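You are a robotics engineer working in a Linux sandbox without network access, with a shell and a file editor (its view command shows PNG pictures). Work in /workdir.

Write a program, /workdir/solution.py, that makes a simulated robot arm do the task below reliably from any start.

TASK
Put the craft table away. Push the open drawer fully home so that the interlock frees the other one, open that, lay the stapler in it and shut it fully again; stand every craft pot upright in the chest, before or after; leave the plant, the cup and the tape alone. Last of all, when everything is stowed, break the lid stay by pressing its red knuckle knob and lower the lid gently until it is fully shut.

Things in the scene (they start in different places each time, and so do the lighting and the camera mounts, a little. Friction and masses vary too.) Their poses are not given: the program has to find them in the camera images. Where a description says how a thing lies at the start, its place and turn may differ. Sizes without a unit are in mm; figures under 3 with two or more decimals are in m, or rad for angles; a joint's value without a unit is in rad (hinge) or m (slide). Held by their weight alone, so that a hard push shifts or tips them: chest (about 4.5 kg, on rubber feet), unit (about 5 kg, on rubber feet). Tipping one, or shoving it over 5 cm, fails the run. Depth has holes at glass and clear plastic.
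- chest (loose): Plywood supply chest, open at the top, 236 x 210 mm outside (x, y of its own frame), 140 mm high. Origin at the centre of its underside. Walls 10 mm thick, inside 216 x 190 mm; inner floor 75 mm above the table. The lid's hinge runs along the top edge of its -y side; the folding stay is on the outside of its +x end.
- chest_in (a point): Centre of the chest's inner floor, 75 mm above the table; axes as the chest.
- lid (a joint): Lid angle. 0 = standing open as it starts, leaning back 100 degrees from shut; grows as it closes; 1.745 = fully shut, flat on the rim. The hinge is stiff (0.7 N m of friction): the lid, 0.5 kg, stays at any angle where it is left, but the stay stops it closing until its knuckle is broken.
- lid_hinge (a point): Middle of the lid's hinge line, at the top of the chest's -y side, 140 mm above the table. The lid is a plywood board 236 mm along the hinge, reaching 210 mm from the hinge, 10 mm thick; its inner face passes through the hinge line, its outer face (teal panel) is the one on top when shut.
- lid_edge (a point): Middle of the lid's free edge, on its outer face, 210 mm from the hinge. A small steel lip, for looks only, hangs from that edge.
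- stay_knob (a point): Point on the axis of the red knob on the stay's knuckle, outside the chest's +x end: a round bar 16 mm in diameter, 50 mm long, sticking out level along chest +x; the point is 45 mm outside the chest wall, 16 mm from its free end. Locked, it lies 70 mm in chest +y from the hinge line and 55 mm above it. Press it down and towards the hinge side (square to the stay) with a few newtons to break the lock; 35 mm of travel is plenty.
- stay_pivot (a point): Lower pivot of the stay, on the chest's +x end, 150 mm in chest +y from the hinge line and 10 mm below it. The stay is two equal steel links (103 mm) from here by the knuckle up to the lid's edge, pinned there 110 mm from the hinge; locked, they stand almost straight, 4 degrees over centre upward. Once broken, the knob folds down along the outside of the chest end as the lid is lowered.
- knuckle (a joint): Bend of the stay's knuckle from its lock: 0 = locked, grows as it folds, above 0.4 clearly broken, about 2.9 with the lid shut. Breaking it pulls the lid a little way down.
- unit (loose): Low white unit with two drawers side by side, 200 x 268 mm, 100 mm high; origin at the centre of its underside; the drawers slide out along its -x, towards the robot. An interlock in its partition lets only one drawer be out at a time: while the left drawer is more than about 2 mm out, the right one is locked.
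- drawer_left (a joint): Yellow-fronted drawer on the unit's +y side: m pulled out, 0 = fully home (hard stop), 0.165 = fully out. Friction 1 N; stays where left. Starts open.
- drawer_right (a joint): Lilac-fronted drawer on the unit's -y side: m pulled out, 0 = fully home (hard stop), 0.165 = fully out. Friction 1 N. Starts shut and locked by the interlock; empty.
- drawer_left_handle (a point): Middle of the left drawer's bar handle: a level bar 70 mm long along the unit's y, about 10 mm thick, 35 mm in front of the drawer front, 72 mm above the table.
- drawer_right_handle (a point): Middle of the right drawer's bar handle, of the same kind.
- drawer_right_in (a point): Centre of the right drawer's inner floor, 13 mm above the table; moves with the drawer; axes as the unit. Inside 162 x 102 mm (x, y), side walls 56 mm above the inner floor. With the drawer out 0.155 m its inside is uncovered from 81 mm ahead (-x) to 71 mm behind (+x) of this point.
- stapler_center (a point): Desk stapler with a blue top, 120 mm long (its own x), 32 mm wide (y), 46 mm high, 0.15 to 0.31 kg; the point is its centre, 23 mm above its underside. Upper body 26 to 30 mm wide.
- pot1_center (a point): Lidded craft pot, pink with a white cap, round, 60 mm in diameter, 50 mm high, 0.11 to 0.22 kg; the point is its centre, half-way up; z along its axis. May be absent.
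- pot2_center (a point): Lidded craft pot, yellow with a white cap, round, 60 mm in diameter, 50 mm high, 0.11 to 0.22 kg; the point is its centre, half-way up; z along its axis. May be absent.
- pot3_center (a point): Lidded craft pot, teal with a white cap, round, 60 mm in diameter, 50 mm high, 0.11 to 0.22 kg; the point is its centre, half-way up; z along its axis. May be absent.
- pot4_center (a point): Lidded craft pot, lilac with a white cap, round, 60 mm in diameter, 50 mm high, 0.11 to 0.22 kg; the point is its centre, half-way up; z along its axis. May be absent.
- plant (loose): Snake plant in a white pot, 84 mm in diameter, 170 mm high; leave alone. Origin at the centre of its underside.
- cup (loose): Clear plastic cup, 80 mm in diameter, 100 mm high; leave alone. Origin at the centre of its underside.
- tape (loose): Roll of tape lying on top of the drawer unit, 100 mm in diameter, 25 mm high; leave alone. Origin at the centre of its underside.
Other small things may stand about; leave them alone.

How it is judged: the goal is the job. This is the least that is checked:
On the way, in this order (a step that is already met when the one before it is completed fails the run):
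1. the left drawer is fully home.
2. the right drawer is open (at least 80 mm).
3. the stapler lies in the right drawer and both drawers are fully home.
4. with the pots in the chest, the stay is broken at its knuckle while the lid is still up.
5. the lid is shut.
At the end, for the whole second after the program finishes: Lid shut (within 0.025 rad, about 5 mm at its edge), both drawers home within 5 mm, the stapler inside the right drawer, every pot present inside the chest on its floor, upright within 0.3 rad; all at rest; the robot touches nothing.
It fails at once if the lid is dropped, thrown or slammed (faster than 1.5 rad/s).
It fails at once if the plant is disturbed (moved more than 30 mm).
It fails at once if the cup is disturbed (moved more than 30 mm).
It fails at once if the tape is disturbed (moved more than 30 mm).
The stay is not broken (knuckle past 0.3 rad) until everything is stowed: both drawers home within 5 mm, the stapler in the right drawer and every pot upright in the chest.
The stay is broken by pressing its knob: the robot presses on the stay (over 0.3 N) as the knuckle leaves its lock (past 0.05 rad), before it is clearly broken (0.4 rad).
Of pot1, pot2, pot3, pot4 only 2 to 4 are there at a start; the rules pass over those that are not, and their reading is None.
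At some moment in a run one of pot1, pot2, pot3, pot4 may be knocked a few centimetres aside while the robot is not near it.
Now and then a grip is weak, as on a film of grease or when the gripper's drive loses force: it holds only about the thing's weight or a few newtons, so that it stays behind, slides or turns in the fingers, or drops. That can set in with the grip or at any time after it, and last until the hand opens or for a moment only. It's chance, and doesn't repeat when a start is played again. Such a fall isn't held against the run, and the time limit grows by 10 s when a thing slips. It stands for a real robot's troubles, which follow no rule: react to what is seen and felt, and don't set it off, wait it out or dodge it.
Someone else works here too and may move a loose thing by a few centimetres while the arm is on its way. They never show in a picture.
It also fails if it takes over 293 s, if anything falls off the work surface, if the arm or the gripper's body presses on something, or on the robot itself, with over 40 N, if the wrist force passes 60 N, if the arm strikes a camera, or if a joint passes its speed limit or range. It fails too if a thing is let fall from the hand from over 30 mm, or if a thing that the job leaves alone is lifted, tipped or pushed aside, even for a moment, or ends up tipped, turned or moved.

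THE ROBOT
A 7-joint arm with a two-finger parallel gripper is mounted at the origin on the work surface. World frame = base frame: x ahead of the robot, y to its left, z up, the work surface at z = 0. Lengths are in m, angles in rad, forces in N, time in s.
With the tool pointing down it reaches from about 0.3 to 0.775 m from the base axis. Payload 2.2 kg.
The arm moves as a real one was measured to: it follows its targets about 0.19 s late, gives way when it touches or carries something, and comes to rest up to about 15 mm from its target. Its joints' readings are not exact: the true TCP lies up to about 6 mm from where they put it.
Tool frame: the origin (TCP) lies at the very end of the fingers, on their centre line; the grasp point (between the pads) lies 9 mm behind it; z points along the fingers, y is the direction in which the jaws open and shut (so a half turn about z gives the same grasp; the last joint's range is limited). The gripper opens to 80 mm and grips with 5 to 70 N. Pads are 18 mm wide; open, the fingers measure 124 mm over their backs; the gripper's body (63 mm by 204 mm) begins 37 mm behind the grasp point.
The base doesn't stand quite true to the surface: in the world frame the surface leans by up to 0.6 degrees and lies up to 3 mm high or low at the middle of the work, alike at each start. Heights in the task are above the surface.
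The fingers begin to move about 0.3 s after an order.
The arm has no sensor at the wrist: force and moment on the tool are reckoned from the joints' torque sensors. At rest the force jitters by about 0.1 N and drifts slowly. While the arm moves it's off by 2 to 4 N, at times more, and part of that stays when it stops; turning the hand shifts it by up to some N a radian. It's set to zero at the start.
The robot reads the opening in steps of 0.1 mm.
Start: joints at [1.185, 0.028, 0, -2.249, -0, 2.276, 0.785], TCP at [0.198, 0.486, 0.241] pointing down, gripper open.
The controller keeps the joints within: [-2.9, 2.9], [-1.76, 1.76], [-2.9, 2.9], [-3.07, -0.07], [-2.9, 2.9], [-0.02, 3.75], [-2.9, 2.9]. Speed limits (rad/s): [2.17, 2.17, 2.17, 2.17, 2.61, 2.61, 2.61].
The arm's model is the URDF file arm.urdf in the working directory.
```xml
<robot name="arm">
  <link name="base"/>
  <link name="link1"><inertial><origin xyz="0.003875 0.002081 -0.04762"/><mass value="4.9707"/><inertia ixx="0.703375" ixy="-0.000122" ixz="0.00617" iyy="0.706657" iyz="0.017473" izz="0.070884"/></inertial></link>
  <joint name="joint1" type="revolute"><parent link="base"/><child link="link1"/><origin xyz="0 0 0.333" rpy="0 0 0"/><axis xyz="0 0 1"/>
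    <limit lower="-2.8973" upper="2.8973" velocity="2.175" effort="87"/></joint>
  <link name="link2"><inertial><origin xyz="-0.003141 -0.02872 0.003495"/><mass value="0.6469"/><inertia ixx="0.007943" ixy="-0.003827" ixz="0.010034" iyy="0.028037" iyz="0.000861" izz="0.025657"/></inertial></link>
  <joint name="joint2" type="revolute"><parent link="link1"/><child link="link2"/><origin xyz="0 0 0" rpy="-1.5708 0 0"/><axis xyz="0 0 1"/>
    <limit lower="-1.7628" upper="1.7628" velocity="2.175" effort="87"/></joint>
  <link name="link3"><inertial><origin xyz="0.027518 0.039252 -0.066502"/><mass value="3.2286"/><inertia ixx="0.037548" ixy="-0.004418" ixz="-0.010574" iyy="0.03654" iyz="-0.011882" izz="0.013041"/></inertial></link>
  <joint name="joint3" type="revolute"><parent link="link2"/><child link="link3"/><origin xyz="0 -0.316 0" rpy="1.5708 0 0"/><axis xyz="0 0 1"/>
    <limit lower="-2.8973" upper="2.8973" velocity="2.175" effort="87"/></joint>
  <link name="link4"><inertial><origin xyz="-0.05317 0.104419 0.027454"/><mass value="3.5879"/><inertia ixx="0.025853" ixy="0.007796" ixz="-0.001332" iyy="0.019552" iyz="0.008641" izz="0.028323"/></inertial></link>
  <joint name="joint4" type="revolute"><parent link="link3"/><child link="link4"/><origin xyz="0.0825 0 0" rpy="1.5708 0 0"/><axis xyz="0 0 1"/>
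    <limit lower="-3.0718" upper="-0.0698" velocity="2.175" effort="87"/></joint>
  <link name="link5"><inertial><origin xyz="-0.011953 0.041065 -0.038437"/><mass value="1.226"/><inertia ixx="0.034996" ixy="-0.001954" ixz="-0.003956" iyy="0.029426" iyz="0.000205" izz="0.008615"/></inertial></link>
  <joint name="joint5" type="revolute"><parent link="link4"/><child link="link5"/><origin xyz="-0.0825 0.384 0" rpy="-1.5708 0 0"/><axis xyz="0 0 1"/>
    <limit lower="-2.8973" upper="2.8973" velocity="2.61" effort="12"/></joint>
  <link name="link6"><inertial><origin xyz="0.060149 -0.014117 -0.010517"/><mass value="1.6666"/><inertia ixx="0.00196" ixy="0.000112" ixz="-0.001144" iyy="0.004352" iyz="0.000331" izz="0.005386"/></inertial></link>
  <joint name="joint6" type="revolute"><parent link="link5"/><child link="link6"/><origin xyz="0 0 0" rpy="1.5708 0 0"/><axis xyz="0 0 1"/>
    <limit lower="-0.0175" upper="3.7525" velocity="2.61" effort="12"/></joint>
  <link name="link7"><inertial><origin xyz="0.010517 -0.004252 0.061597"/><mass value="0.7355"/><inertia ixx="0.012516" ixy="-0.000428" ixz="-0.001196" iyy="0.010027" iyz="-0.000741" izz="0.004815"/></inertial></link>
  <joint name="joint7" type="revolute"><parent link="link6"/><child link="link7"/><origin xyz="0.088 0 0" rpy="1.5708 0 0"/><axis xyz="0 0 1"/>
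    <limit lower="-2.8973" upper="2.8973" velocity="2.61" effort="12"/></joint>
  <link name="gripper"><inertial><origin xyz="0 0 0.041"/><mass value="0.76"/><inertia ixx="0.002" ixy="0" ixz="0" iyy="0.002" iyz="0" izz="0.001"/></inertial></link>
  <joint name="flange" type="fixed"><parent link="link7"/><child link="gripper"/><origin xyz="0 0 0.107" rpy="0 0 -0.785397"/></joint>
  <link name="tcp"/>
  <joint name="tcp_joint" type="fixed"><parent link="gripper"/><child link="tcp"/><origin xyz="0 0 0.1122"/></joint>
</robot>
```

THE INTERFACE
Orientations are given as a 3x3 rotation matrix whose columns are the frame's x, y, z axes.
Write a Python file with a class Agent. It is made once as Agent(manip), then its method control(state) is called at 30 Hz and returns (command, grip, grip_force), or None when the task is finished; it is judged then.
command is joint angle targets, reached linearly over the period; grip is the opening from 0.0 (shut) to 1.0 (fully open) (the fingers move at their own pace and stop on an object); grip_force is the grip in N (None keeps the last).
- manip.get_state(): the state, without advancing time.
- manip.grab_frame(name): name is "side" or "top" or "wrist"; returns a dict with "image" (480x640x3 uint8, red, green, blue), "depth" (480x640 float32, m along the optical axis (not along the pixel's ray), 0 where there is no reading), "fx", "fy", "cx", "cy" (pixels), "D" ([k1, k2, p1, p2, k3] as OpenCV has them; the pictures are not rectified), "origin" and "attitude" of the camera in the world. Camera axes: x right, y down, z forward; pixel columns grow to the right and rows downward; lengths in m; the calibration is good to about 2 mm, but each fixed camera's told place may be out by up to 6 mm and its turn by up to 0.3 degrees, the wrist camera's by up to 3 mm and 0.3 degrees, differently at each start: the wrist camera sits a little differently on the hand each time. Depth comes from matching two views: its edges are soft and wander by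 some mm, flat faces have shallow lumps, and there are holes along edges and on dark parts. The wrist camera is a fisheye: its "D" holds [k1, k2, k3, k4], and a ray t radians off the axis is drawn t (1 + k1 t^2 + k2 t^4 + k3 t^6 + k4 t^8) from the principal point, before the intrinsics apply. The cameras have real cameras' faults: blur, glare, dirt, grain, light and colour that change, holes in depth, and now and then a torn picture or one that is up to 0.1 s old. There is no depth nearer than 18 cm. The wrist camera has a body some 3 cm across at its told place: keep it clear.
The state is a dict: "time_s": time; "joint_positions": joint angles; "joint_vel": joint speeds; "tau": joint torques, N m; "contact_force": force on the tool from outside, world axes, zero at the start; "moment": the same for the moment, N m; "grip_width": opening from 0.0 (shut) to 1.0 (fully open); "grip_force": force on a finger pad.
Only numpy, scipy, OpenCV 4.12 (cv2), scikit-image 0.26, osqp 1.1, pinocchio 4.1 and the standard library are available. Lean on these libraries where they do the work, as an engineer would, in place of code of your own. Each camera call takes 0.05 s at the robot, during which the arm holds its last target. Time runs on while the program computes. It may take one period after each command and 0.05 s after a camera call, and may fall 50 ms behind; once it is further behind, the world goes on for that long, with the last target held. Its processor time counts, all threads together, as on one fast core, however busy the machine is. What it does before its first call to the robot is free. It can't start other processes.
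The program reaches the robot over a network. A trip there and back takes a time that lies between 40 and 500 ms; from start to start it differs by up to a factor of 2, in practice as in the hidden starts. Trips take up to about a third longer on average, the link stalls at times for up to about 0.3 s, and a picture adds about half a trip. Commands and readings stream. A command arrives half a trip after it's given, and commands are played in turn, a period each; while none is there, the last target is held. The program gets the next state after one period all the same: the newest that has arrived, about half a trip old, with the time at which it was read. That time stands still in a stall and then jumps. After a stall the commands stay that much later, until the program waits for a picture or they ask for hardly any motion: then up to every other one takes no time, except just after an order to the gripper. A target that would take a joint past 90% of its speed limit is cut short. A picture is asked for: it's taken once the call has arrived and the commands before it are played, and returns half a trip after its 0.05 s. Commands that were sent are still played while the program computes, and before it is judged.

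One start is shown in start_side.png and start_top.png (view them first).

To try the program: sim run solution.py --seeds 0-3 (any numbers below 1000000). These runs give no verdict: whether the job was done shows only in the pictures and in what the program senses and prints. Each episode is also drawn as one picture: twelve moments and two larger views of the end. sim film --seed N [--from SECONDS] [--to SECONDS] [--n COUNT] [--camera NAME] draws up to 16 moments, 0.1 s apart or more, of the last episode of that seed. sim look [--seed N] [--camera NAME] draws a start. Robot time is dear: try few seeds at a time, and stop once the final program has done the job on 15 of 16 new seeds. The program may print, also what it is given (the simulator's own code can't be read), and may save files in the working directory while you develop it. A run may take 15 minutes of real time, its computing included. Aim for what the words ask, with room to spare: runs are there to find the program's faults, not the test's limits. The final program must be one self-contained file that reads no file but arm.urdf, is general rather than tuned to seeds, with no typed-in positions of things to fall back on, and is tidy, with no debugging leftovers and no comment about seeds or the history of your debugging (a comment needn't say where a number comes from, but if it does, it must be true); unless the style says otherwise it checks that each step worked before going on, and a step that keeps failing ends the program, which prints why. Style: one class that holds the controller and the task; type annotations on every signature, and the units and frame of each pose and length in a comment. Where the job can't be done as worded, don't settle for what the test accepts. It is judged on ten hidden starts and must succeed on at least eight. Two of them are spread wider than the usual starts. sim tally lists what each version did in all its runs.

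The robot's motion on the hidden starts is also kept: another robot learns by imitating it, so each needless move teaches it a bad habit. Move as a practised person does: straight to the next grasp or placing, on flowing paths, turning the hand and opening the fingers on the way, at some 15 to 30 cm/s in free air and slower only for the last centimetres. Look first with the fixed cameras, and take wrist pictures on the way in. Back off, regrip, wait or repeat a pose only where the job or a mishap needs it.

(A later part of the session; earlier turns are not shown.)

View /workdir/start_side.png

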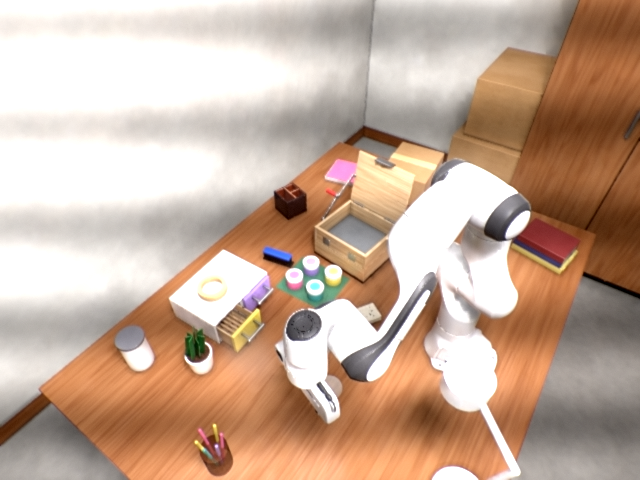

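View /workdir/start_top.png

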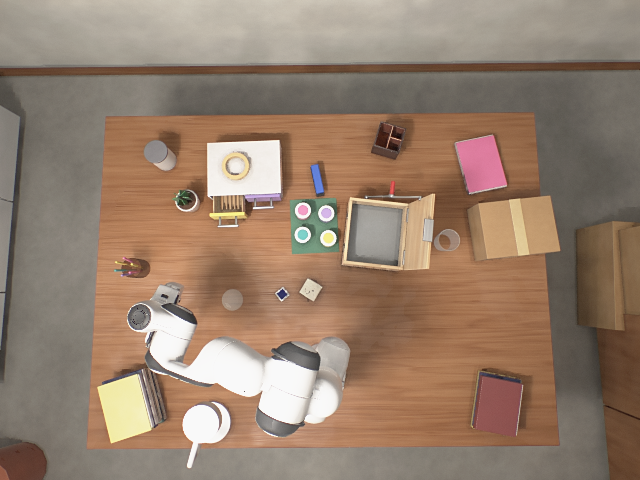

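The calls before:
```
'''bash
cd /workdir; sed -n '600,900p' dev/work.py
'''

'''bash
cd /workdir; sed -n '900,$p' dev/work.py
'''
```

```text
        for beyond in (0.013, 0.022):
            goal = stop + np.r_[beyond * direction, 0, 0, 0]
            yield from self.move(lead_in + [goal], PUSH_SPEED, 0.03, 0.015, limit=18.0)
            yield from self.settle()
            behind = (self.goal - self.measured())[:3] @ direction
            resistance = (force - self.state["contact_force"]) @ direction
            self.note('push', behind, resistance, self.measured() - stop)
            if behind > 0.006 and behind + resistance / TCP_STIFFNESS > 0.014:
                if behind - beyond > 0.008:
                    raise RuntimeError("it stopped short")
                return
            lead_in = []
        raise RuntimeError("no stop was felt")

    def note(self, *a: Any) -> None:
        pass

    # ------------------------------------------------------------- perception

    def look(self, camera: str) -> View:
        """Takes a depth picture, rectifies it and refers it to the work surface that it shows."""
        frame = self.manip.grab_frame(camera)
        wrist = camera == "wrist"
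        if camera not in self.lenses:
            raw = np.array([[frame["fx"], 0, frame["cx"]], [0, frame["fy"], frame["cy"]], [0, 0, 1]])
            pinhole = raw @ np.diag([0.8, 0.8, 1]) if wrist else raw
            rectify = cv2.fisheye.initUndistortRectifyMap if wrist else cv2.initUndistortRectifyMap
            maps = rectify(raw, np.array(frame["D"]), np.eye(3), pinhole, (640, 480), cv2.CV_32FC1)
            pixels = np.dstack([*np.meshgrid(np.arange(640), np.arange(480)), np.ones((480, 640))])
            rays = (pixels @ np.linalg.inv(pinhole).T).astype(np.float32)
            self.lenses[camera] = pinhole, np.dstack(maps), rays
        pinhole, lookup, rays = self.lenses[camera]
        depth = cv2.remap(cv2.medianBlur(frame["depth"], 3), lookup, None, cv2.INTER_NEAREST)
        depth[depth <= 0] = np.nan
        rotation, origin = np.array(frame["attitude"]), np.array(frame["origin"])
        if wrist:  # its told pose rests on the joint readings
            turn = Rotation.from_rotvec(JOINT_ZERO[6] * attitude(self.goal)[:, 2]).as_matrix()
            rotation, origin = turn @ rotation, self.goal[:3] + turn @ (origin - self.goal[:3])
        points = cv2.transform(rays * depth[..., None], np.c_[rotation, origin])
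        noise = 0.0045 if wrist else 0.016

        sample = points[::6, ::6].reshape(-1, 3)
        sample = sample[(abs(sample[:, 2]) < 0.03) & (box_distance(sample, *WORK[:2], *WORK_HALF) < 0.1)]
        surface = self.surface
        if len(sample) > 200:
            basis = np.c_[sample[:, :2], np.ones(len(sample))]
            surface = surface + [0, 0, np.percentile(sample[:, 2] - basis @ surface, 35)]
            for gate in (1.5, 1.0, 0.7):
                misfit = sample[:, 2] - basis @ surface
                flat = abs(misfit) < gate * noise
                normal = basis[flat].T @ basis[flat] + np.diag([0.1, 0.1, 1e-6])
                surface = surface + np.linalg.solve(normal, basis[flat].T @ misfit[flat])
        points[..., 2] -= points[..., 0] * surface[0] + points[..., 1] * surface[1] + surface[2]
        to_world = np.eye(4)
        to_world[2] = surface[0], surface[1], 1, surface[2]
        if wrist:
            self.goal = self.goal - np.eye(6)[2] * ((surface - self.surface) @ (*self.goal[:2], 1))
            self.surface, self.seen_from = surface, self.goal
        return {"points": points, "heights": points[..., 2].copy(), "noise": noise,
                "colours": cv2.remap(frame["image"], lookup, None, cv2.INTER_NEAREST),
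                "projection": pinhole @ np.c_[rotation.T, -rotation.T @ origin] @ to_world}

    def survey(self) -> Steps:
        """Finds everything with the fixed cameras."""
        views = [self.look("top"), self.look("side")]
        places = []
        for name, shape, turn, cell, least in (("unit", [UNIT_TOP], 0.75, 0.008, 0.55),
                                               ("chest", CHEST, 0.75, 0.008, 0.35),
                                               ("stapler", STAPLER, np.pi / 2, 0.005, 0.45)):
            rough, score = locate(views, shape, WORK, WORK_HALF, turn, cell)
            self.note(name, rough, score)
            if score < least:
                raise RuntimeError(f"the {name} is not to be seen")
            places.append(locate(views, shape, rough, (0.012, 0.012), 0.09, 0.003)[0])
        self.unit, self.chest, self.stapler = places
        half_out = np.r_[to_table(self.unit, (-DRAWER_TRAVEL / 2, 0)), self.unit[2]]
        drawer, _ = locate(views, drawer_shape((LEFT, 0.0)), half_out, (DRAWER_TRAVEL / 2, 0.006), 0, 0.003)
        self.left_out = -to_own(self.unit, drawer[:2])[0]
        self.pots = find_pots(views, 0.0, WORK, WORK_HALF, [], 0.004)
        self.pot_count = len(self.pots)
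        self.note('survey', self.unit, self.chest, self.stapler, self.left_out, self.pots)

        top = views[0]
        self.clutter = top["points"][self.unexplained(top) & (top["heights"] > 0.03)]
        yield

    def unexplained(self, view: View) -> Array:
        """Marks the pixels that show none of table, unit, chest, upright pots and waiting stapler."""
        points, height, margin = view["points"], view["heights"] - 1.3 * view["noise"], 1.3 * view["noise"]
        unit, chest = to_own(self.unit, points), to_own(self.chest, points)
        known = (box_distance(unit, *UNIT_TOP[1][0]) < margin) & (height < UNIT_TOP[0])
        for y, out in ((LEFT, self.left_out), (RIGHT, self.right_out)):
            drawer = box_distance(unit, -0.126 - out / 2, y, 0.026 + out / 2, 0.063) < margin
            if y == RIGHT and out == DRAWER_TRAVEL:
                drawer &= (box_distance(unit, *DRAWER_INSIDE) > -margin) | (height < DRAWER_FLOOR)
            known |= drawer & (height < 0.092)
        hollow = (box_distance(chest, *CHEST_INSIDE) < -margin) & (height > CHEST_FLOOR)
        known |= (box_distance(chest, *CHEST_OUTSIDE) < margin) & (height < CHEST_RIM) & ~hollow
        lid_or_stay = np.minimum(box_distance(chest, 0, -0.128, 0.118, 0.028), box_distance(chest, 0.15, -0.04, 0.032, 0.1))
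        known |= (lid_or_stay < margin) & (height > 0.1)
        for own, floor, pots in ((points, 0.0, self.pots), (chest, CHEST_FLOOR, self.stowed)):
            for x, y in pots:
                known |= (np.hypot(own[..., 0] - x, own[..., 1] - y) < POT_RADIUS + margin) & (height < floor + POT_HEIGHT)
        if self.stapler_waits:
            known |= (box_distance(to_own(self.stapler, points), 0, 0, 0.064, 0.016) < margin) & (height < STAPLER_HEIGHT)
        return ~known & (height > 0.005) & (height < 0.2) & (box_distance(points, *WORK[:2], *WORK_HALF) < 0.05)

    def strays(self, view: View) -> list[Array]:
        """Points (table frame) of each unexplained thing that was not there at first, nearest first."""
        wrist = view["noise"] < 0.01
        mask = self.unexplained(view).astype(np.uint8)
        mask = cv2.morphologyEx(mask, cv2.MORPH_OPEN, np.ones((5, 5) if wrist else (3, 3)))
        count, labels = cv2.connectedComponents(mask)
        sizes = np.bincount(labels.ravel())
        things = [view["points"][labels == k] for k in range(1, count) if sizes[k] > (700 if wrist else 60)]
        things = [points for points in things if np.percentile(points[:, 2], 90) > 0.029
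                  and (np.linalg.norm(self.clutter[:, :2] - points[:, :2].mean(axis=0), axis=1) < 0.025).sum() < 10]
        return sorted(things, key=lambda points: np.linalg.norm(points[:, :2].mean(axis=0) - self.lost))

    def search(self) -> bool:
        """Looks for the lost thing with the fixed cameras; True if they show where it may be."""
        for camera in ("top", "side"):
            for points in self.strays(self.look(camera)):
                middle = np.median(points, axis=0).astype(float)
                in_the_open = min(box_distance(to_own(self.chest, middle), *CHEST_OUTSIDE),
                                  box_distance(to_own(self.unit, middle), *UNIT_TOP[1][0])) > 0.025
                self.note('search', camera, len(points), middle, in_the_open)
                if in_the_open and middle[2] < 0.07 and np.linalg.norm(middle[:2] - self.lost) > 0.03:
                    self.lost = middle[:2]
                    return True
        return False

    def see_pots(self, view: View) -> None:
        """Brings the list of pots on the table up to date from a wrist view."""
        self.pots = find_pots([view], 0.0, (*self.goal[:2], 0), (0.2, 0.2), self.pots, 0.003)
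        self.note('pots', self.pots)

    def see_unit(self, view: View, shape: Shape) -> None:
        """Corrects the unit's place from a wrist view."""
        place, score = track(view, shape, self.unit, 0.1, 0.002)
        self.note('unit', place, score)
        if score < 0.15:
            raise RuntimeError("the unit is not where it was")
        self.unit = place

    def see_drawer(self, view: View, y: float, out: float) -> float:
        """How far the drawer at `y` (unit frame), last `out`, is out now; corrects the unit's place."""
        guess = np.r_[to_table(self.unit, (HANDLE_X - out, y)), self.unit[2]]
        handle, score = track(view, drawer_shape((0.0, HANDLE_X)), guess, 0.1, 0.0015)
        self.note('handle', handle, score)
        if score < 0.35:
            raise RuntimeError("its handle is not to be seen")
        self.unit = np.r_[to_table(handle, (out - HANDLE_X, -y)), handle[2]]
        self.see_unit(view, [UNIT_TOP] + drawer_shape((-y, 0.0)))
        return max(0.0, HANDLE_X - to_own(self.unit, handle[:2])[0])

    def see_stapler(self, view: View) -> bool:
        """Corrects the stapler's place from a wrist view, however it lies; False if it is not in it."""
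        place, score = track(view, STAPLER, self.stapler, 0.6, 0.0015)
        self.note('stapler', place, score)
        if score > 0.65:
            self.stapler, self.stapler_top = place, (STAPLER_HEIGHT, 0.0)
            return True
        self.lost = self.stapler[:2]
        for points in self.strays(view):
            (x, y), sides, angle = cv2.minAreaRect(points[:, :2].copy())
            self.note('stray', x, y, sides, angle)
            if max(sides) > 0.08 and min(sides) < 0.07:
                place = np.array([x, y, np.radians(angle) + (sides[1] > sides[0]) * np.pi / 2])
                along = to_own(place, points)[:, 0]
                rear, front = (np.percentile(points[abs(along - at) < 0.015, 2], 90) for at in (-0.025, 0.025))
                self.stapler, self.stapler_top = place, ((front + rear) / 2, np.arctan2(front - rear, 0.05))
                return True
        return False

    def see_chest(self, view: View) -> None:
        """Corrects the chest's place, and those of the pots in it, from a wrist view."""
        place, score = track(view, CHEST, self.chest, 0.1, 0.0025)
        self.note('chest', place, score)
        if score < 0.15:
            raise RuntimeError("the chest is not where it was")
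        self.chest = place
        self.see_stowed(view, place)

    def see_stowed(self, view: View, chest: Array) -> None:
        """Brings the list of pots in the chest up to date from a view that has it at that place."""
        known = [to_table(chest, pot) for pot in self.stowed]
        found = find_pots([view], CHEST_FLOOR, chest, (0.085, 0.072), known, 0.003)
        self.stowed = [to_own(chest, pot) for pot in found]
        self.note('stowed', self.stowed)

    def glance_at_chest(self) -> None:
        """Sees from above whether the pots in the chest are still where they were put."""
        if self.stowed:
            view = self.look("top")
            place, score = locate([view], CHEST, self.chest, (0.05, 0.05), 0.05, 0.004)
            self.note('glance', place, score)
            if score > 0.25:
                self.see_stowed(view, place)

    def obstacles(self, pots: list[Array]) -> Array:
        """Points (table frame) on the furniture, the clutter, these pots and the waiting stapler."""
        points = [self.clutter, outline(unit_shape(self.right_out), self.unit), to_table(self.chest, self.chest_edges)]
        points += [outline(pot_shape(0.0), (*pot, 0)) for pot in pots]
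        if self.stapler_waits:
            points.append(outline([(STAPLER_HEIGHT, [(0, 0, 0.064, 0.016)], 0.0)], self.stapler))
        return np.vstack(points)

    # ------------------------------------------------------------------- task

    def task(self) -> Steps:
        """The whole job."""
        yield from self.attempt("finding the things", self.survey)
        yield from self.attempt("shutting the left drawer", self.shut_left_drawer)
        yield from self.stow_pots(self.pots_before_drawer)
        yield from self.attempt("opening the right drawer", self.open_right_drawer)
        yield from self.attempt("stowing the stapler", self.stow_stapler)
        yield from self.attempt("shutting the right drawer", self.shut_right_drawer)
        yield from self.attempt("filling the chest", self.fill_chest)
        yield from self.attempt("breaking the stay", self.break_stay)
        yield from self.attempt("lowering the lid", self.lower_lid)
        print("The table is put away.")

    def attempt(self, name: str, step: Callable[[], Steps]) -> Steps:
        """Carries out a step, again if it goes wrong, and ends the program if it keeps doing so."""
        for _ in range(TRIES):
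            self.note('STEP', name)
            try:
                yield from step()
                return
            except RuntimeError as error:
                print(f"{self.state['time_s']:.1f} s, {name}: {error}")
        raise TimeoutError(f"{name} went wrong {TRIES} times")

    def lifted(self, towards: Array) -> Array:
        """The goal drawn back along the fingers, as far up as the way to the pose `towards` needs."""
        line = np.linspace(self.goal[:2], towards[:2], 20)
        near_chest = box_distance(to_own(self.chest, line), *CHEST_OUTSIDE).min() < 0.05
        height = (0.18 if near_chest else 0.14) + (0.03 if self.held else 0.0)
        rise = max(0.0, min(height, towards[2]) - self.goal[2])
        pose = backed_off(self.goal, min(rise, 0.12))
        return at_height(pose, self.goal[2] + rise)

    def look_from(self, pose: Array, grip: Optional[float] = None,
                  via: Sequence[Array] = ()) -> Generator[None, None, View]:
        """Lifts clear, swings over and takes a wrist picture on the way down through `pose`.

        From close by it goes straight there.
        """
        self.unit_felt = False
        way = [self.lifted(pose), *via, backed_off(pose, 0.03), pose]
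        close_by = np.linalg.norm(((pose - self.goal) * METRIC)[[0, 1, 3, 4, 5]]) < 0.03
        yield from self.move([pose] if close_by else way, grip=grip)
        for _ in range(2):
            yield
        return self.look("wrist")

    def look_for_lost(self) -> Generator[None, None, View]:
        """Takes a wrist picture of where a thing has gone astray."""
        from_chest = to_own(self.chest, self.lost)
        if box_distance(from_chest, *CHEST_OUTSIDE) < 0:
            return (yield from self.look_from(pose_at(self.chest, (0.0, -0.025, 0.28), np.pi / 2), OPEN))
        if from_chest[1] < (-0.04 if from_chest[0] < 0 else 0.0):
            raise TimeoutError("a dropped thing lies too near the lid and the stay to be fetched")
        radius = np.linalg.norm(self.lost)
        point = self.lost * np.clip(radius, *REACH) / radius
        yaws = reachable_yaws(point, self.goal[3], 0.4)
        poses = [np.array([*point, 0.23, yaw, 0, 0]) for yaw in yaws]
        pose = roomiest(poses, abs(yaws - self.goal[3]), OPEN, self.obstacles([]))
        return (yield from self.look_from(pose, OPEN))

    # ---------------------------------------------------------------- drawers

    def shut_left_drawer(self) -> Steps:
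        """Pushes the left drawer home by its handle, with the fingers shut."""
        seen_from_above = self.unit
        view = yield from self.look_from(pose_at(self.unit, (HANDLE_X - self.left_out + 0.01, LEFT - 0.02, 0.215)), 0.0)
        self.left_out = self.see_drawer(view, LEFT, self.left_out)
        self.see_pots(view)
        camera_offset = (self.unit - seen_from_above)[:2]
        if np.linalg.norm(camera_offset) < 0.02:
            self.clutter = self.clutter + np.r_[camera_offset, 0]

        # The hand pushes off the middle, and leans if need be, to keep from what stands beside the unit.
        stroke = self.left_out + 0.025
        passed = to_own(self.unit, self.clutter)
        passed[:, 0] += np.clip(PUSH_X - passed[:, 0], 0, stroke)
        leans = np.linspace(0, 0.2, 3)
        stops = [pose_at(self.unit, (PUSH_X, LEFT - 0.02 - 0.03 * lean, HANDLE_Z)) + lean * np.eye(6)[5] for lean in leans]
        stop = roomiest(stops, leans, 0.0, to_table(self.unit, passed))
        inward = transform(self.unit)[:, 0]
        start = stop - np.r_[stroke * inward, 0, 0, 0]
        try:
            yield from self.push_to_stop([at_height(start, 0.13), start], stop, inward)
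        finally:
            short = (stop - self.measured())[:3] @ inward
            self.left_out = float(np.clip(short, 0, self.left_out))
            self.goal = self.measured() - np.r_[0.004 * inward, 0, 0, 0]
        self.left_out, self.unit_felt = 0.0, abs(short) < 0.005
        self.handle_error = -short if self.unit_felt else 0.0
```

```text

    def pots_before_drawer(self) -> list[Array]:
        """The pots that the right drawer would run into."""
        swept = (-0.126 - DRAWER_TRAVEL / 2, RIGHT, 0.026 + DRAWER_TRAVEL / 2, 0.063)
        return [pot for pot in self.pots if box_distance(to_own(self.unit, pot), *swept) < POT_RADIUS + 0.008]

    def open_right_drawer(self) -> Steps:
        """Hooks the shut fingers behind the right handle and draws the drawer out to its stop."""
        way = [at_height(self.goal, 0.125)] if self.unit_felt else []
        self.unit_felt = False
        if not way:
            view = yield from self.look_from(pose_at(self.unit, (HOOK_X - self.right_out, RIGHT, 0.205)), 0.0)
            self.right_out = self.see_drawer(view, RIGHT, self.right_out)
        hook = pose_at(self.unit, (HOOK_X + self.handle_error - self.right_out, RIGHT, HANDLE_Z))
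        yield from self.move(way + [at_height(hook, 0.135), hook], FAST, 0.03, 0.02)
        yield from self.settle(0.008)
        height = self.measured()[2]
        self.note('hook', self.measured() - hook)
        if height > HANDLE_Z + 0.01:
            if not way:
                self.handle_error += 0.003 if height < 0.085 else -0.003  # on the bar, or on the front
            raise RuntimeError("the fingers did not get behind the handle")
        stop = pose_at(self.unit, (PULL_X + self.handle_error - DRAWER_TRAVEL, RIGHT, HANDLE_Z))
        outward = -transform(self.unit)[:, 0]
        try:
            yield from self.push_to_stop([], stop, outward)
        finally:
            self.goal = self.measured() - np.r_[0.003 * outward, 0, 0, 0]
            short = (stop - self.goal)[:3] @ outward
            if short > 0.01:
                self.right_out = max(0.0, DRAWER_TRAVEL - short)
        self.right_out = DRAWER_TRAVEL

    def stapler_grasp(self) -> Array:
        """A grasp pose across the stapler, leant and shifted aside as little as its neighbours allow."""
        top, slope = self.stapler_top
        poses = []
        for yaw in reachable_yaws(self.stapler, self.stapler[2], np.pi):
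            pitch = np.clip(slope, -0.5, 0.5) * np.cos(yaw - self.stapler[2])
            for roll in np.linspace(-0.45, 0.45, 19):
                point = (0, -0.02 * roll, max(top - STAPLER_HEIGHT + STAPLER_GRASP, 0.012))
                poses.append(np.r_[to_table((*self.stapler[:2], yaw), point), yaw, pitch, roll])
        costs = [4 * abs(pose[5]) + abs(pose[3] - self.unit[2]) for pose in poses]
        return roomiest(poses, costs, STAPLER_OPENING, self.obstacles(self.pots))

    def stapler_is_stowed(self) -> bool:
        """Whether the stapler, as last seen, lies flat inside the open drawer."""
        top, slope = self.stapler_top
        ends = to_own(self.unit, to_table(self.stapler, [(-0.05, 0), (0.05, 0)]))
        return top < 0.066 and abs(slope) < 0.12 and box_distance(ends, *DRAWER_INSIDE).max() < 0

    def stow_stapler(self) -> Steps:
        """Picks the stapler up, from wherever it has got to, and lays it in the open drawer."""
        self.stapler_waits = False
        if self.held and self.blocked is not None:  # it sits badly in the hand: back onto the table
            back = self.stapler_grasp()
            yield from self.move([self.lifted(at_height(back, 0.2)), at_height(back, 0.2)])
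            yield from self.set_down(backed_off(back, 0.1), back)
        if not self.held:
            if self.lost is None:
                view = yield from self.look_from(backed_off(self.stapler_grasp(), 0.14), STAPLER_OPENING)
            else:
                view = yield from self.look_for_lost()
                self.stapler = np.r_[self.lost, self.stapler[2]]
            self.see_pots(view)
            if not self.see_stapler(view):
                raise RuntimeError("it lies somewhere else" if self.search() else "it is nowhere to be seen")
            self.lost = None
            if self.stapler_is_stowed():
                return
            grasp = self.stapler_grasp()
            self.note('grasp', grasp)
            yield from self.grasp(grasp, 0.02, 0.055)
        down = pose_at(self.unit, (DRAWER_INSIDE[0] - 0.004, RIGHT, DRAWER_FLOOR + STAPLER_GRASP))
        beside_unit = to_own(self.unit, self.goal[:2])[0] > -0.1
        round_corner = [pose_at(self.unit, (-0.15, -0.18, 0.19))] if beside_unit else []
        self.see_unit((yield from self.look_from(at_height(down, 0.21), via=round_corner)), unit_shape(DRAWER_TRAVEL))
        down = pose_at(self.unit, (DRAWER_INSIDE[0] - 0.004, RIGHT, DRAWER_FLOOR + STAPLER_GRASP))
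        if not (yield from self.set_down(at_height(down, 0.13), down)):
            self.lost = down[:2]
            raise RuntimeError("it may not lie flat")

    def shut_right_drawer(self) -> Steps:
        """Pushes the right drawer home by its handle; after a jam it first sees to the stapler."""
        if self.right_out < DRAWER_TRAVEL:
            yield from self.open_right_drawer()
            self.lost = to_table(self.unit, DRAWER_INSIDE[:2])
            yield from self.attempt("stowing the stapler", self.stow_stapler)
        stop = pose_at(self.unit, (PUSH_X + self.handle_error, RIGHT, HANDLE_Z))
        inward = transform(self.unit)[:, 0]
        start = stop - np.r_[(DRAWER_TRAVEL + 0.02) * inward, 0, 0, 0]
        way = [at_height(self.goal, max(self.goal[2], 0.135)), at_height(start, 0.135), start]
        yield from self.move(way, blend=0.045, grip=0.0)
        try:
            yield from self.push_to_stop([], stop, inward)
        finally:
            self.right_out = float(np.clip((stop - self.measured())[:3] @ inward, 0, DRAWER_TRAVEL))
            self.goal = stop - np.r_[(self.right_out + 0.004) * inward, 0, 0, 0]
        if self.right_out > 0.004:
            raise RuntimeError("it is not fully home")
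        self.right_out = 0.0

    # ------------------------------------------------------------------- pots

    def stow_pots(self, choose: Callable[[], list[Array]]) -> Steps:
        """Stands the pots that `choose` lists in the chest, and any that goes astray meanwhile."""
        for _ in range(5 * TRIES):
            if self.lost is not None:
                yield from self.attempt("recovering a pot", self.recover_pot)
            elif choose():
                yield from self.attempt("stowing a pot", lambda: self.stow_pot(choose))
            else:
                return
        raise TimeoutError("the pots cannot be got upright into the chest")

    def pot_grasp(self, pot: Array, wanted_yaw: float) -> Array:
        """A grasp pose with room on the pot at [x, y] (table frame), turned little from a yaw."""
        yaws = reachable_yaws(pot, wanted_yaw, 0.1)
        poses = [np.array([*pot, POT_GRASP, yaw, 0, 0]) for yaw in yaws]
        others = [other for other in self.pots if other is not pot]
        return roomiest(poses, 0.5 * abs(yaws - wanted_yaw), OPEN, self.obstacles(others))

    def free_spot(self) -> Array:
        """Where the next pot goes: [x, y, yaw of the hand], chest frame; a usual spot if one is free."""
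        xy, yaw, room = self.spots[:, :2], self.spots[:, 2], np.minimum(self.spots[:, 3], 0.008)
        for pot in self.stowed:
            dx, dy = (pot - xy).T
            seen_from_hand = np.c_[dx * np.cos(yaw) + dy * np.sin(yaw), dy * np.cos(yaw) - dx * np.sin(yaw)]
            to_fingers = box_distance(seen_from_hand, 0, 0, FINGER, POT_RADIUS + 0.015) - POT_RADIUS
            room = np.min([room, to_fingers, np.hypot(dx, dy) - 2 * POT_RADIUS], axis=0)
        unusual = [np.linalg.norm(xy - spot[:2], axis=1) + 0.02 * abs(yaw - spot[2]) + 0.012 * rank
                   for rank, spot in enumerate(SPOTS)]
        return self.spots[np.argmin(np.min(unusual, axis=0) - 50 * room), :3]

    def stow_pot(self, choose: Callable[[], list[Array]]) -> Steps:
        """Stands the nearest of the pots that `choose` lists in the chest, unless one has gone astray."""
        if self.lost is not None or not (self.held or choose()):
            return
        if not self.held:
            yield from self.pick_pot(min(choose(), key=lambda pot: np.linalg.norm(pot - self.goal[:2])))
        # The picture is taken from where the camera, which is ahead of the pot, sees the far wall.
        x, y, yaw = self.free_spot()
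        ahead, aside = to_own((0, 0, yaw), (x, y))
        overview = to_table((0, 0, yaw), (np.clip(ahead, 0.012, 0.03), aside, 0.24))
        self.see_chest((yield from self.look_from(pose_at(self.chest, overview, yaw))))
        x, y, yaw = self.free_spot()
        down = pose_at(self.chest, (x, y, CHEST_FLOOR + POT_GRASP), yaw)
        if self.blocked is not None and np.linalg.norm((down - self.blocked)[:2]) < 0.008:
            self.lost = down[:2]  # it is put down outside, which lets the top camera see into the chest
            raise RuntimeError("what is in the way cannot be seen")
        if (yield from self.set_down(at_height(down, 0.195), down)):
            self.stowed.append(np.array([x, y]))
        else:
            self.lost = down[:2]

    def pick_pot(self, pot: Array) -> Steps:
        """Takes hold of the upright pot last seen at [x, y] (table frame)."""
        if self.goal is not self.seen_from or self.grip < OPEN or np.linalg.norm(pot - self.goal[:2]) > 0.06:
            wanted_yaw = self.chest[2] + self.free_spot()[2]
            self.see_pots((yield from self.look_from(at_height(self.pot_grasp(pot, wanted_yaw), 0.17), OPEN)))
        near = [other for other in self.pots if np.linalg.norm(other - pot) < 0.08]
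        if not near:
            self.lost = pot
            raise RuntimeError("it is not where it was")
        pot = min(near, key=lambda other: np.linalg.norm(other - pot))
        grasp = self.pot_grasp(pot, self.goal[3])
        self.note('grasp', grasp)
        yield from self.grasp(grasp, 0.0565, 0.063, self.glance_at_chest)
        self.pots = [other for other in self.pots if other is not pot]

    def recover_pot(self) -> Steps:
        """Looks where a pot went astray, and turns it a stage towards upright if it has fallen over."""
        if self.held:
            yield from self.lay_pot(0.0, 0.0)
        view = yield from self.look_for_lost()
        self.see_pots(view)
        self.see_stowed(view, self.chest)
        up = np.array([0, 0, 1.0])
        self.pots = [pot for pot in self.pots if cap_direction(view, np.r_[pot, POT_HEIGHT / 2], up)[2] > 0]
        self.stowed = [pot for pot in self.stowed
                       if cap_direction(view, to_table(self.chest, np.r_[pot, CHEST_FLOOR + POT_HEIGHT / 2]), up)[2] > 0]
        for points in self.strays(view):
            centre, axis, misfit = fit_pot(points)
            cap = cap_direction(view, centre, axis)
            self.note('fallen', len(points), centre, cap, misfit)
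            if misfit > 0.003:
                continue
            if cap[2] < 0.98 or min(abs(centre[2] - POT_HEIGHT / 2 - floor) for floor in (0, CHEST_FLOOR)) > 0.008:
                yield from self.right_pot(centre, cap)
                return
            if centre[2] < CHEST_FLOOR:
                self.pots.append(centre[:2])
            else:
                self.stowed.append(to_own(self.chest, centre[:2]))
        if len(self.pots) + len(self.stowed) < self.pot_count:
            if self.search():
                return
            if self.dropped:
                raise RuntimeError("a pot is nowhere to be seen")
            self.pot_count -= 1  # the fixed cameras took something else for a pot
        self.lost = None

    def right_pot(self, centre: Array, cap: Array) -> Steps:
        """Grips a fallen pot from above and lays it down turned; both vectors are in the table frame.

        Gripped across, it is swung about the jaws. Where there is only room to grip its flat ends it
        is just moved into the open, and where there is no room at all it is first dragged out.
        """
        self.lost, opening = centre[:2], 0.07
        tilt, heading = np.arccos(cap[2]), np.arctan2(cap[1], cap[0])
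        yaws = reachable_yaws(centre, heading, np.pi / 16)
        askew = abs(np.sin(yaws - heading)) * np.sin(tilt)  # 0 across the pot, 1 on its flat ends
        fitting = (askew < 0.4) | (askew > 0.92)
        costs = np.minimum(5 * askew, 1 + 25 * (1 - askew)) + 0.2 * abs(yaws - self.goal[3])
        poses = [np.array([*centre[:2], centre[2] - 0.002, yaw, 0, 0]) for yaw in yaws[fitting]]
        stowed = [outline(pot_shape(CHEST_FLOOR), (*to_table(self.chest, pot), 0)) for pot in self.stowed]
        obstacles = np.vstack([self.obstacles(self.pots), *stowed])
        grasp = roomiest(poses, 0.5 * costs[fitting], opening, obstacles)
        self.note('grasp', grasp, clearance(grasp, opening, obstacles))
        if clearance(grasp, opening, obstacles) < 0.002:
            yield from self.drag_pot(centre + [0, 0, pot_half_height(tilt)], obstacles)
            return
        self.grip = opening
        yield from self.grasp(grasp, 0.045, opening - 0.002)
        ahead, aside = to_own((0, 0, grasp[3]), cap[:2])
        if abs(aside) > 0.7:
            yield from self.lay_pot(0.0, tilt)
        else:
            swing = (np.arctan2(ahead, cap[2]) + 2.6) % (2 * np.pi) - 2.6  # upside down counts as positive
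            pitch = float(np.clip(swing, *POT_TURN))
            yield from self.lay_pot(pitch, abs(swing - pitch))

    def drag_pot(self, top: Array, obstacles: Array) -> Steps:
        """Presses on a pot's top and slides it away from the obstacles, all in the table frame."""
        angles = np.linspace(0, 2 * np.pi, 24, endpoint=False)
        shifts = 0.035 * np.c_[np.cos(angles), np.sin(angles), 0 * angles]
        tall = obstacles[obstacles[:, 2] > top[2] - 0.03]
        shift = max(shifts, key=lambda shift: (np.linalg.norm((tall - top - shift)[:, :2], axis=1) - 0.25 * tall[:, 2]).min())
        yaws = reachable_yaws(top, self.goal[3], 0.2)
        poses = [np.array([*(top - 0.15 * shift), yaw, 0, 0]) for yaw in yaws]
        press = roomiest(poses, 0.3 * abs(yaws - self.goal[3]), 0.0, tall[tall[:, 2] > top[2] + 0.003])
        press = at_height(press, top[2] - 0.006)
        self.note('drag', press, shift)
        self.grip = 0.0
        yield from self.move([at_height(press, top[2] + 0.09), press], slow_end=0.03)
        yield from self.settle()
        yield from self.move([press + np.r_[1.2 * shift, 0, 0, 0]], SLOW)
        yield from self.settle()
        self.lost = (top + shift)[:2]

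    def lay_pot(self, pitch: float, tilt: float) -> Steps:
        """Sets the held pot down in the open with the hand at `pitch`, which leaves the pot at `tilt`.

        A pitched hand points towards the base or sideways, where the wrist has no singularity.
        """
        obstacles = self.obstacles(self.pots)
        yaws = np.linspace(1.3, 3.1, 7) if pitch > 0.3 else np.linspace(-0.9, 1.8, 10)  # from the bearing
        poses, costs = [], []
        for radius, bearing in itertools.product(np.linspace(0.37, 0.47, 5), np.linspace(-0.4, 0.7, 19)):
            point = radius * np.array([np.cos(bearing), np.sin(bearing)])
            room = min(np.linalg.norm(obstacles[:, :2] - point, axis=1).min(),
                       box_distance(to_own(self.chest, point), *CHEST_OUTSIDE))
            for yaw in yaws if room > 0.05 else []:
                pose = np.array([*point, pot_half_height(tilt) - 0.002, bearing + yaw, pitch, 0])
                wrist = backed_off(pose, 0.22)[:3] + [0, 0, 0.05]
                cramped = np.linalg.norm(obstacles - wrist, axis=1).min() < 0.13
                poses.append(pose)
                costs.append(3 * cramped + 0.2 * abs(pose[3] - self.goal[3]) + 3 * abs(bearing) - 30 * min(room, 0.11))
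        if not poses:
            raise RuntimeError("there is no room to lay it down")
        down = roomiest(poses, costs, OPEN, obstacles)
        self.lost = down[:2]
        yield from self.move([self.lifted(at_height(down, 0.21)), at_height(down, 0.2) * [1, 1, 1, 1, 0.5, 0]])
        yield from self.set_down(at_height(down, 0.12), down)
        yield from self.release(OPEN, OPEN - 0.005)

    def fill_chest(self) -> Steps:
        """Stows the remaining pots and makes sure that all of them stand in the chest."""
        yield from self.stow_pots(lambda: self.pots)
        self.see_chest((yield from self.look_from(pose_at(self.chest, (0.05, -0.02, 0.26), np.pi / 2), 0.0)))
        if len(self.stowed) < len(SPOTS) and not self.table_checked:
            self.table_checked = True
            self.pots = find_pots([self.look("top")], 0.0, WORK, WORK_HALF, [], 0.004)
            if self.pots:
                raise RuntimeError("a pot is still on the table")
        if len(self.stowed) < self.pot_count:
            self.lost = self.chest[:2]
            raise RuntimeError("a pot is missing")

    # ------------------------------------------------------------ stay and lid

    def break_stay(self) -> Steps:
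        """Presses the knob with the shut fingertips along its arc about the lower pivot."""
        locked = np.arctan2(KNOB[2] - STAY_PIVOT[2], STAY_PIVOT[1] - KNOB[1])  # slope of the lower link

        def pressing(travel: float) -> Array:
            """The pose that holds the knob `travel` along its arc."""
            slope = locked - travel / STAY_LINK
            knob = STAY_PIVOT + STAY_LINK * np.array([0, -np.cos(slope), np.sin(slope)])
            return backed_off(pose_at(self.chest, knob, np.pi / 2, -0.5), KNOB_RADIUS)

        way = [backed_off(pressing(0.0), 0.05), pressing(0.0), pressing(0.02), pressing(0.043)]
        yield from self.move(way, FAST, 0.03, 0.04)
        yield from self.settle(0.014)
        self.note('pressed', self.measured() - self.goal)
        yield from self.move([backed_off(self.goal, 0.07), pose_at(self.chest, (0.12, -0.02, 0.33), np.pi / 2)])
        yield
        view = self.look("wrist")
        self.see_chest(view)
        points = to_own(self.chest, view["points"][::2, ::2].reshape(-1, 3))
        knob = points[(box_distance(points, KNOB[0], KNOB[1], 0.014, 0.045) < 0) & (points[:, 2] > 0.1)]
        self.note('knob', len(knob), np.percentile(knob[:, 2], 80) if len(knob) else 0)
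        if len(knob) < 20 or np.percentile(knob[:, 2], 80) > KNOB[2] + KNOB_RADIUS - 0.018:
            raise RuntimeError("the knuckle is not seen to be broken")

    def lower_lid(self) -> Steps:
        """Reaches over the lid and leads it down with the fingertips on its outer face."""

        def leading(opening: float) -> Array:
            """The pose that touches the lid when it is that far open."""
            return pose_at(self.chest, lid_point(opening, 0.187, LID_THICKNESS) - [0, FINGER, 0], np.pi / 2)

        behind = leading(self.lid + 0.06)
        over = max(behind[2] + 0.06, self.goal[2])
        rising = at_height(0.7 * self.goal + 0.3 * behind, over)
        yield from self.move([rising, at_height(behind, over), behind], blend=0.035)
        arc = [leading(opening) for opening in np.arange(self.lid, 0.08, -0.1)]
        yield from self.move(arc + [backed_off(leading(0.0), -0.007)], LID_SPEED, 0.03, 0.015, limit=14.0)
        yield from self.settle()
        self.note('shut', self.measured() - leading(0.0), self.state['contact_force'])
        self.lid = 0.1
        yield from self.move([pose_at(self.chest, (0, 0.03, 0.27), np.pi / 2)])
        yield from self.settle(0.02)
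        points = to_own(self.chest, self.look("wrist")["points"][::2, ::2].reshape(-1, 3))
        edge = points[(box_distance(points, 0, 0.08, 0.1, 0.012) < 0) & (points[:, 2] > 0.1)]
        self.note('lid', len(edge), np.median(edge[:, 2]))
        if len(edge) < 20 or np.median(edge[:, 2]) > CHEST_RIM + LID_THICKNESS + 0.003:
            raise RuntimeError("the lid is not seen to be shut")
```

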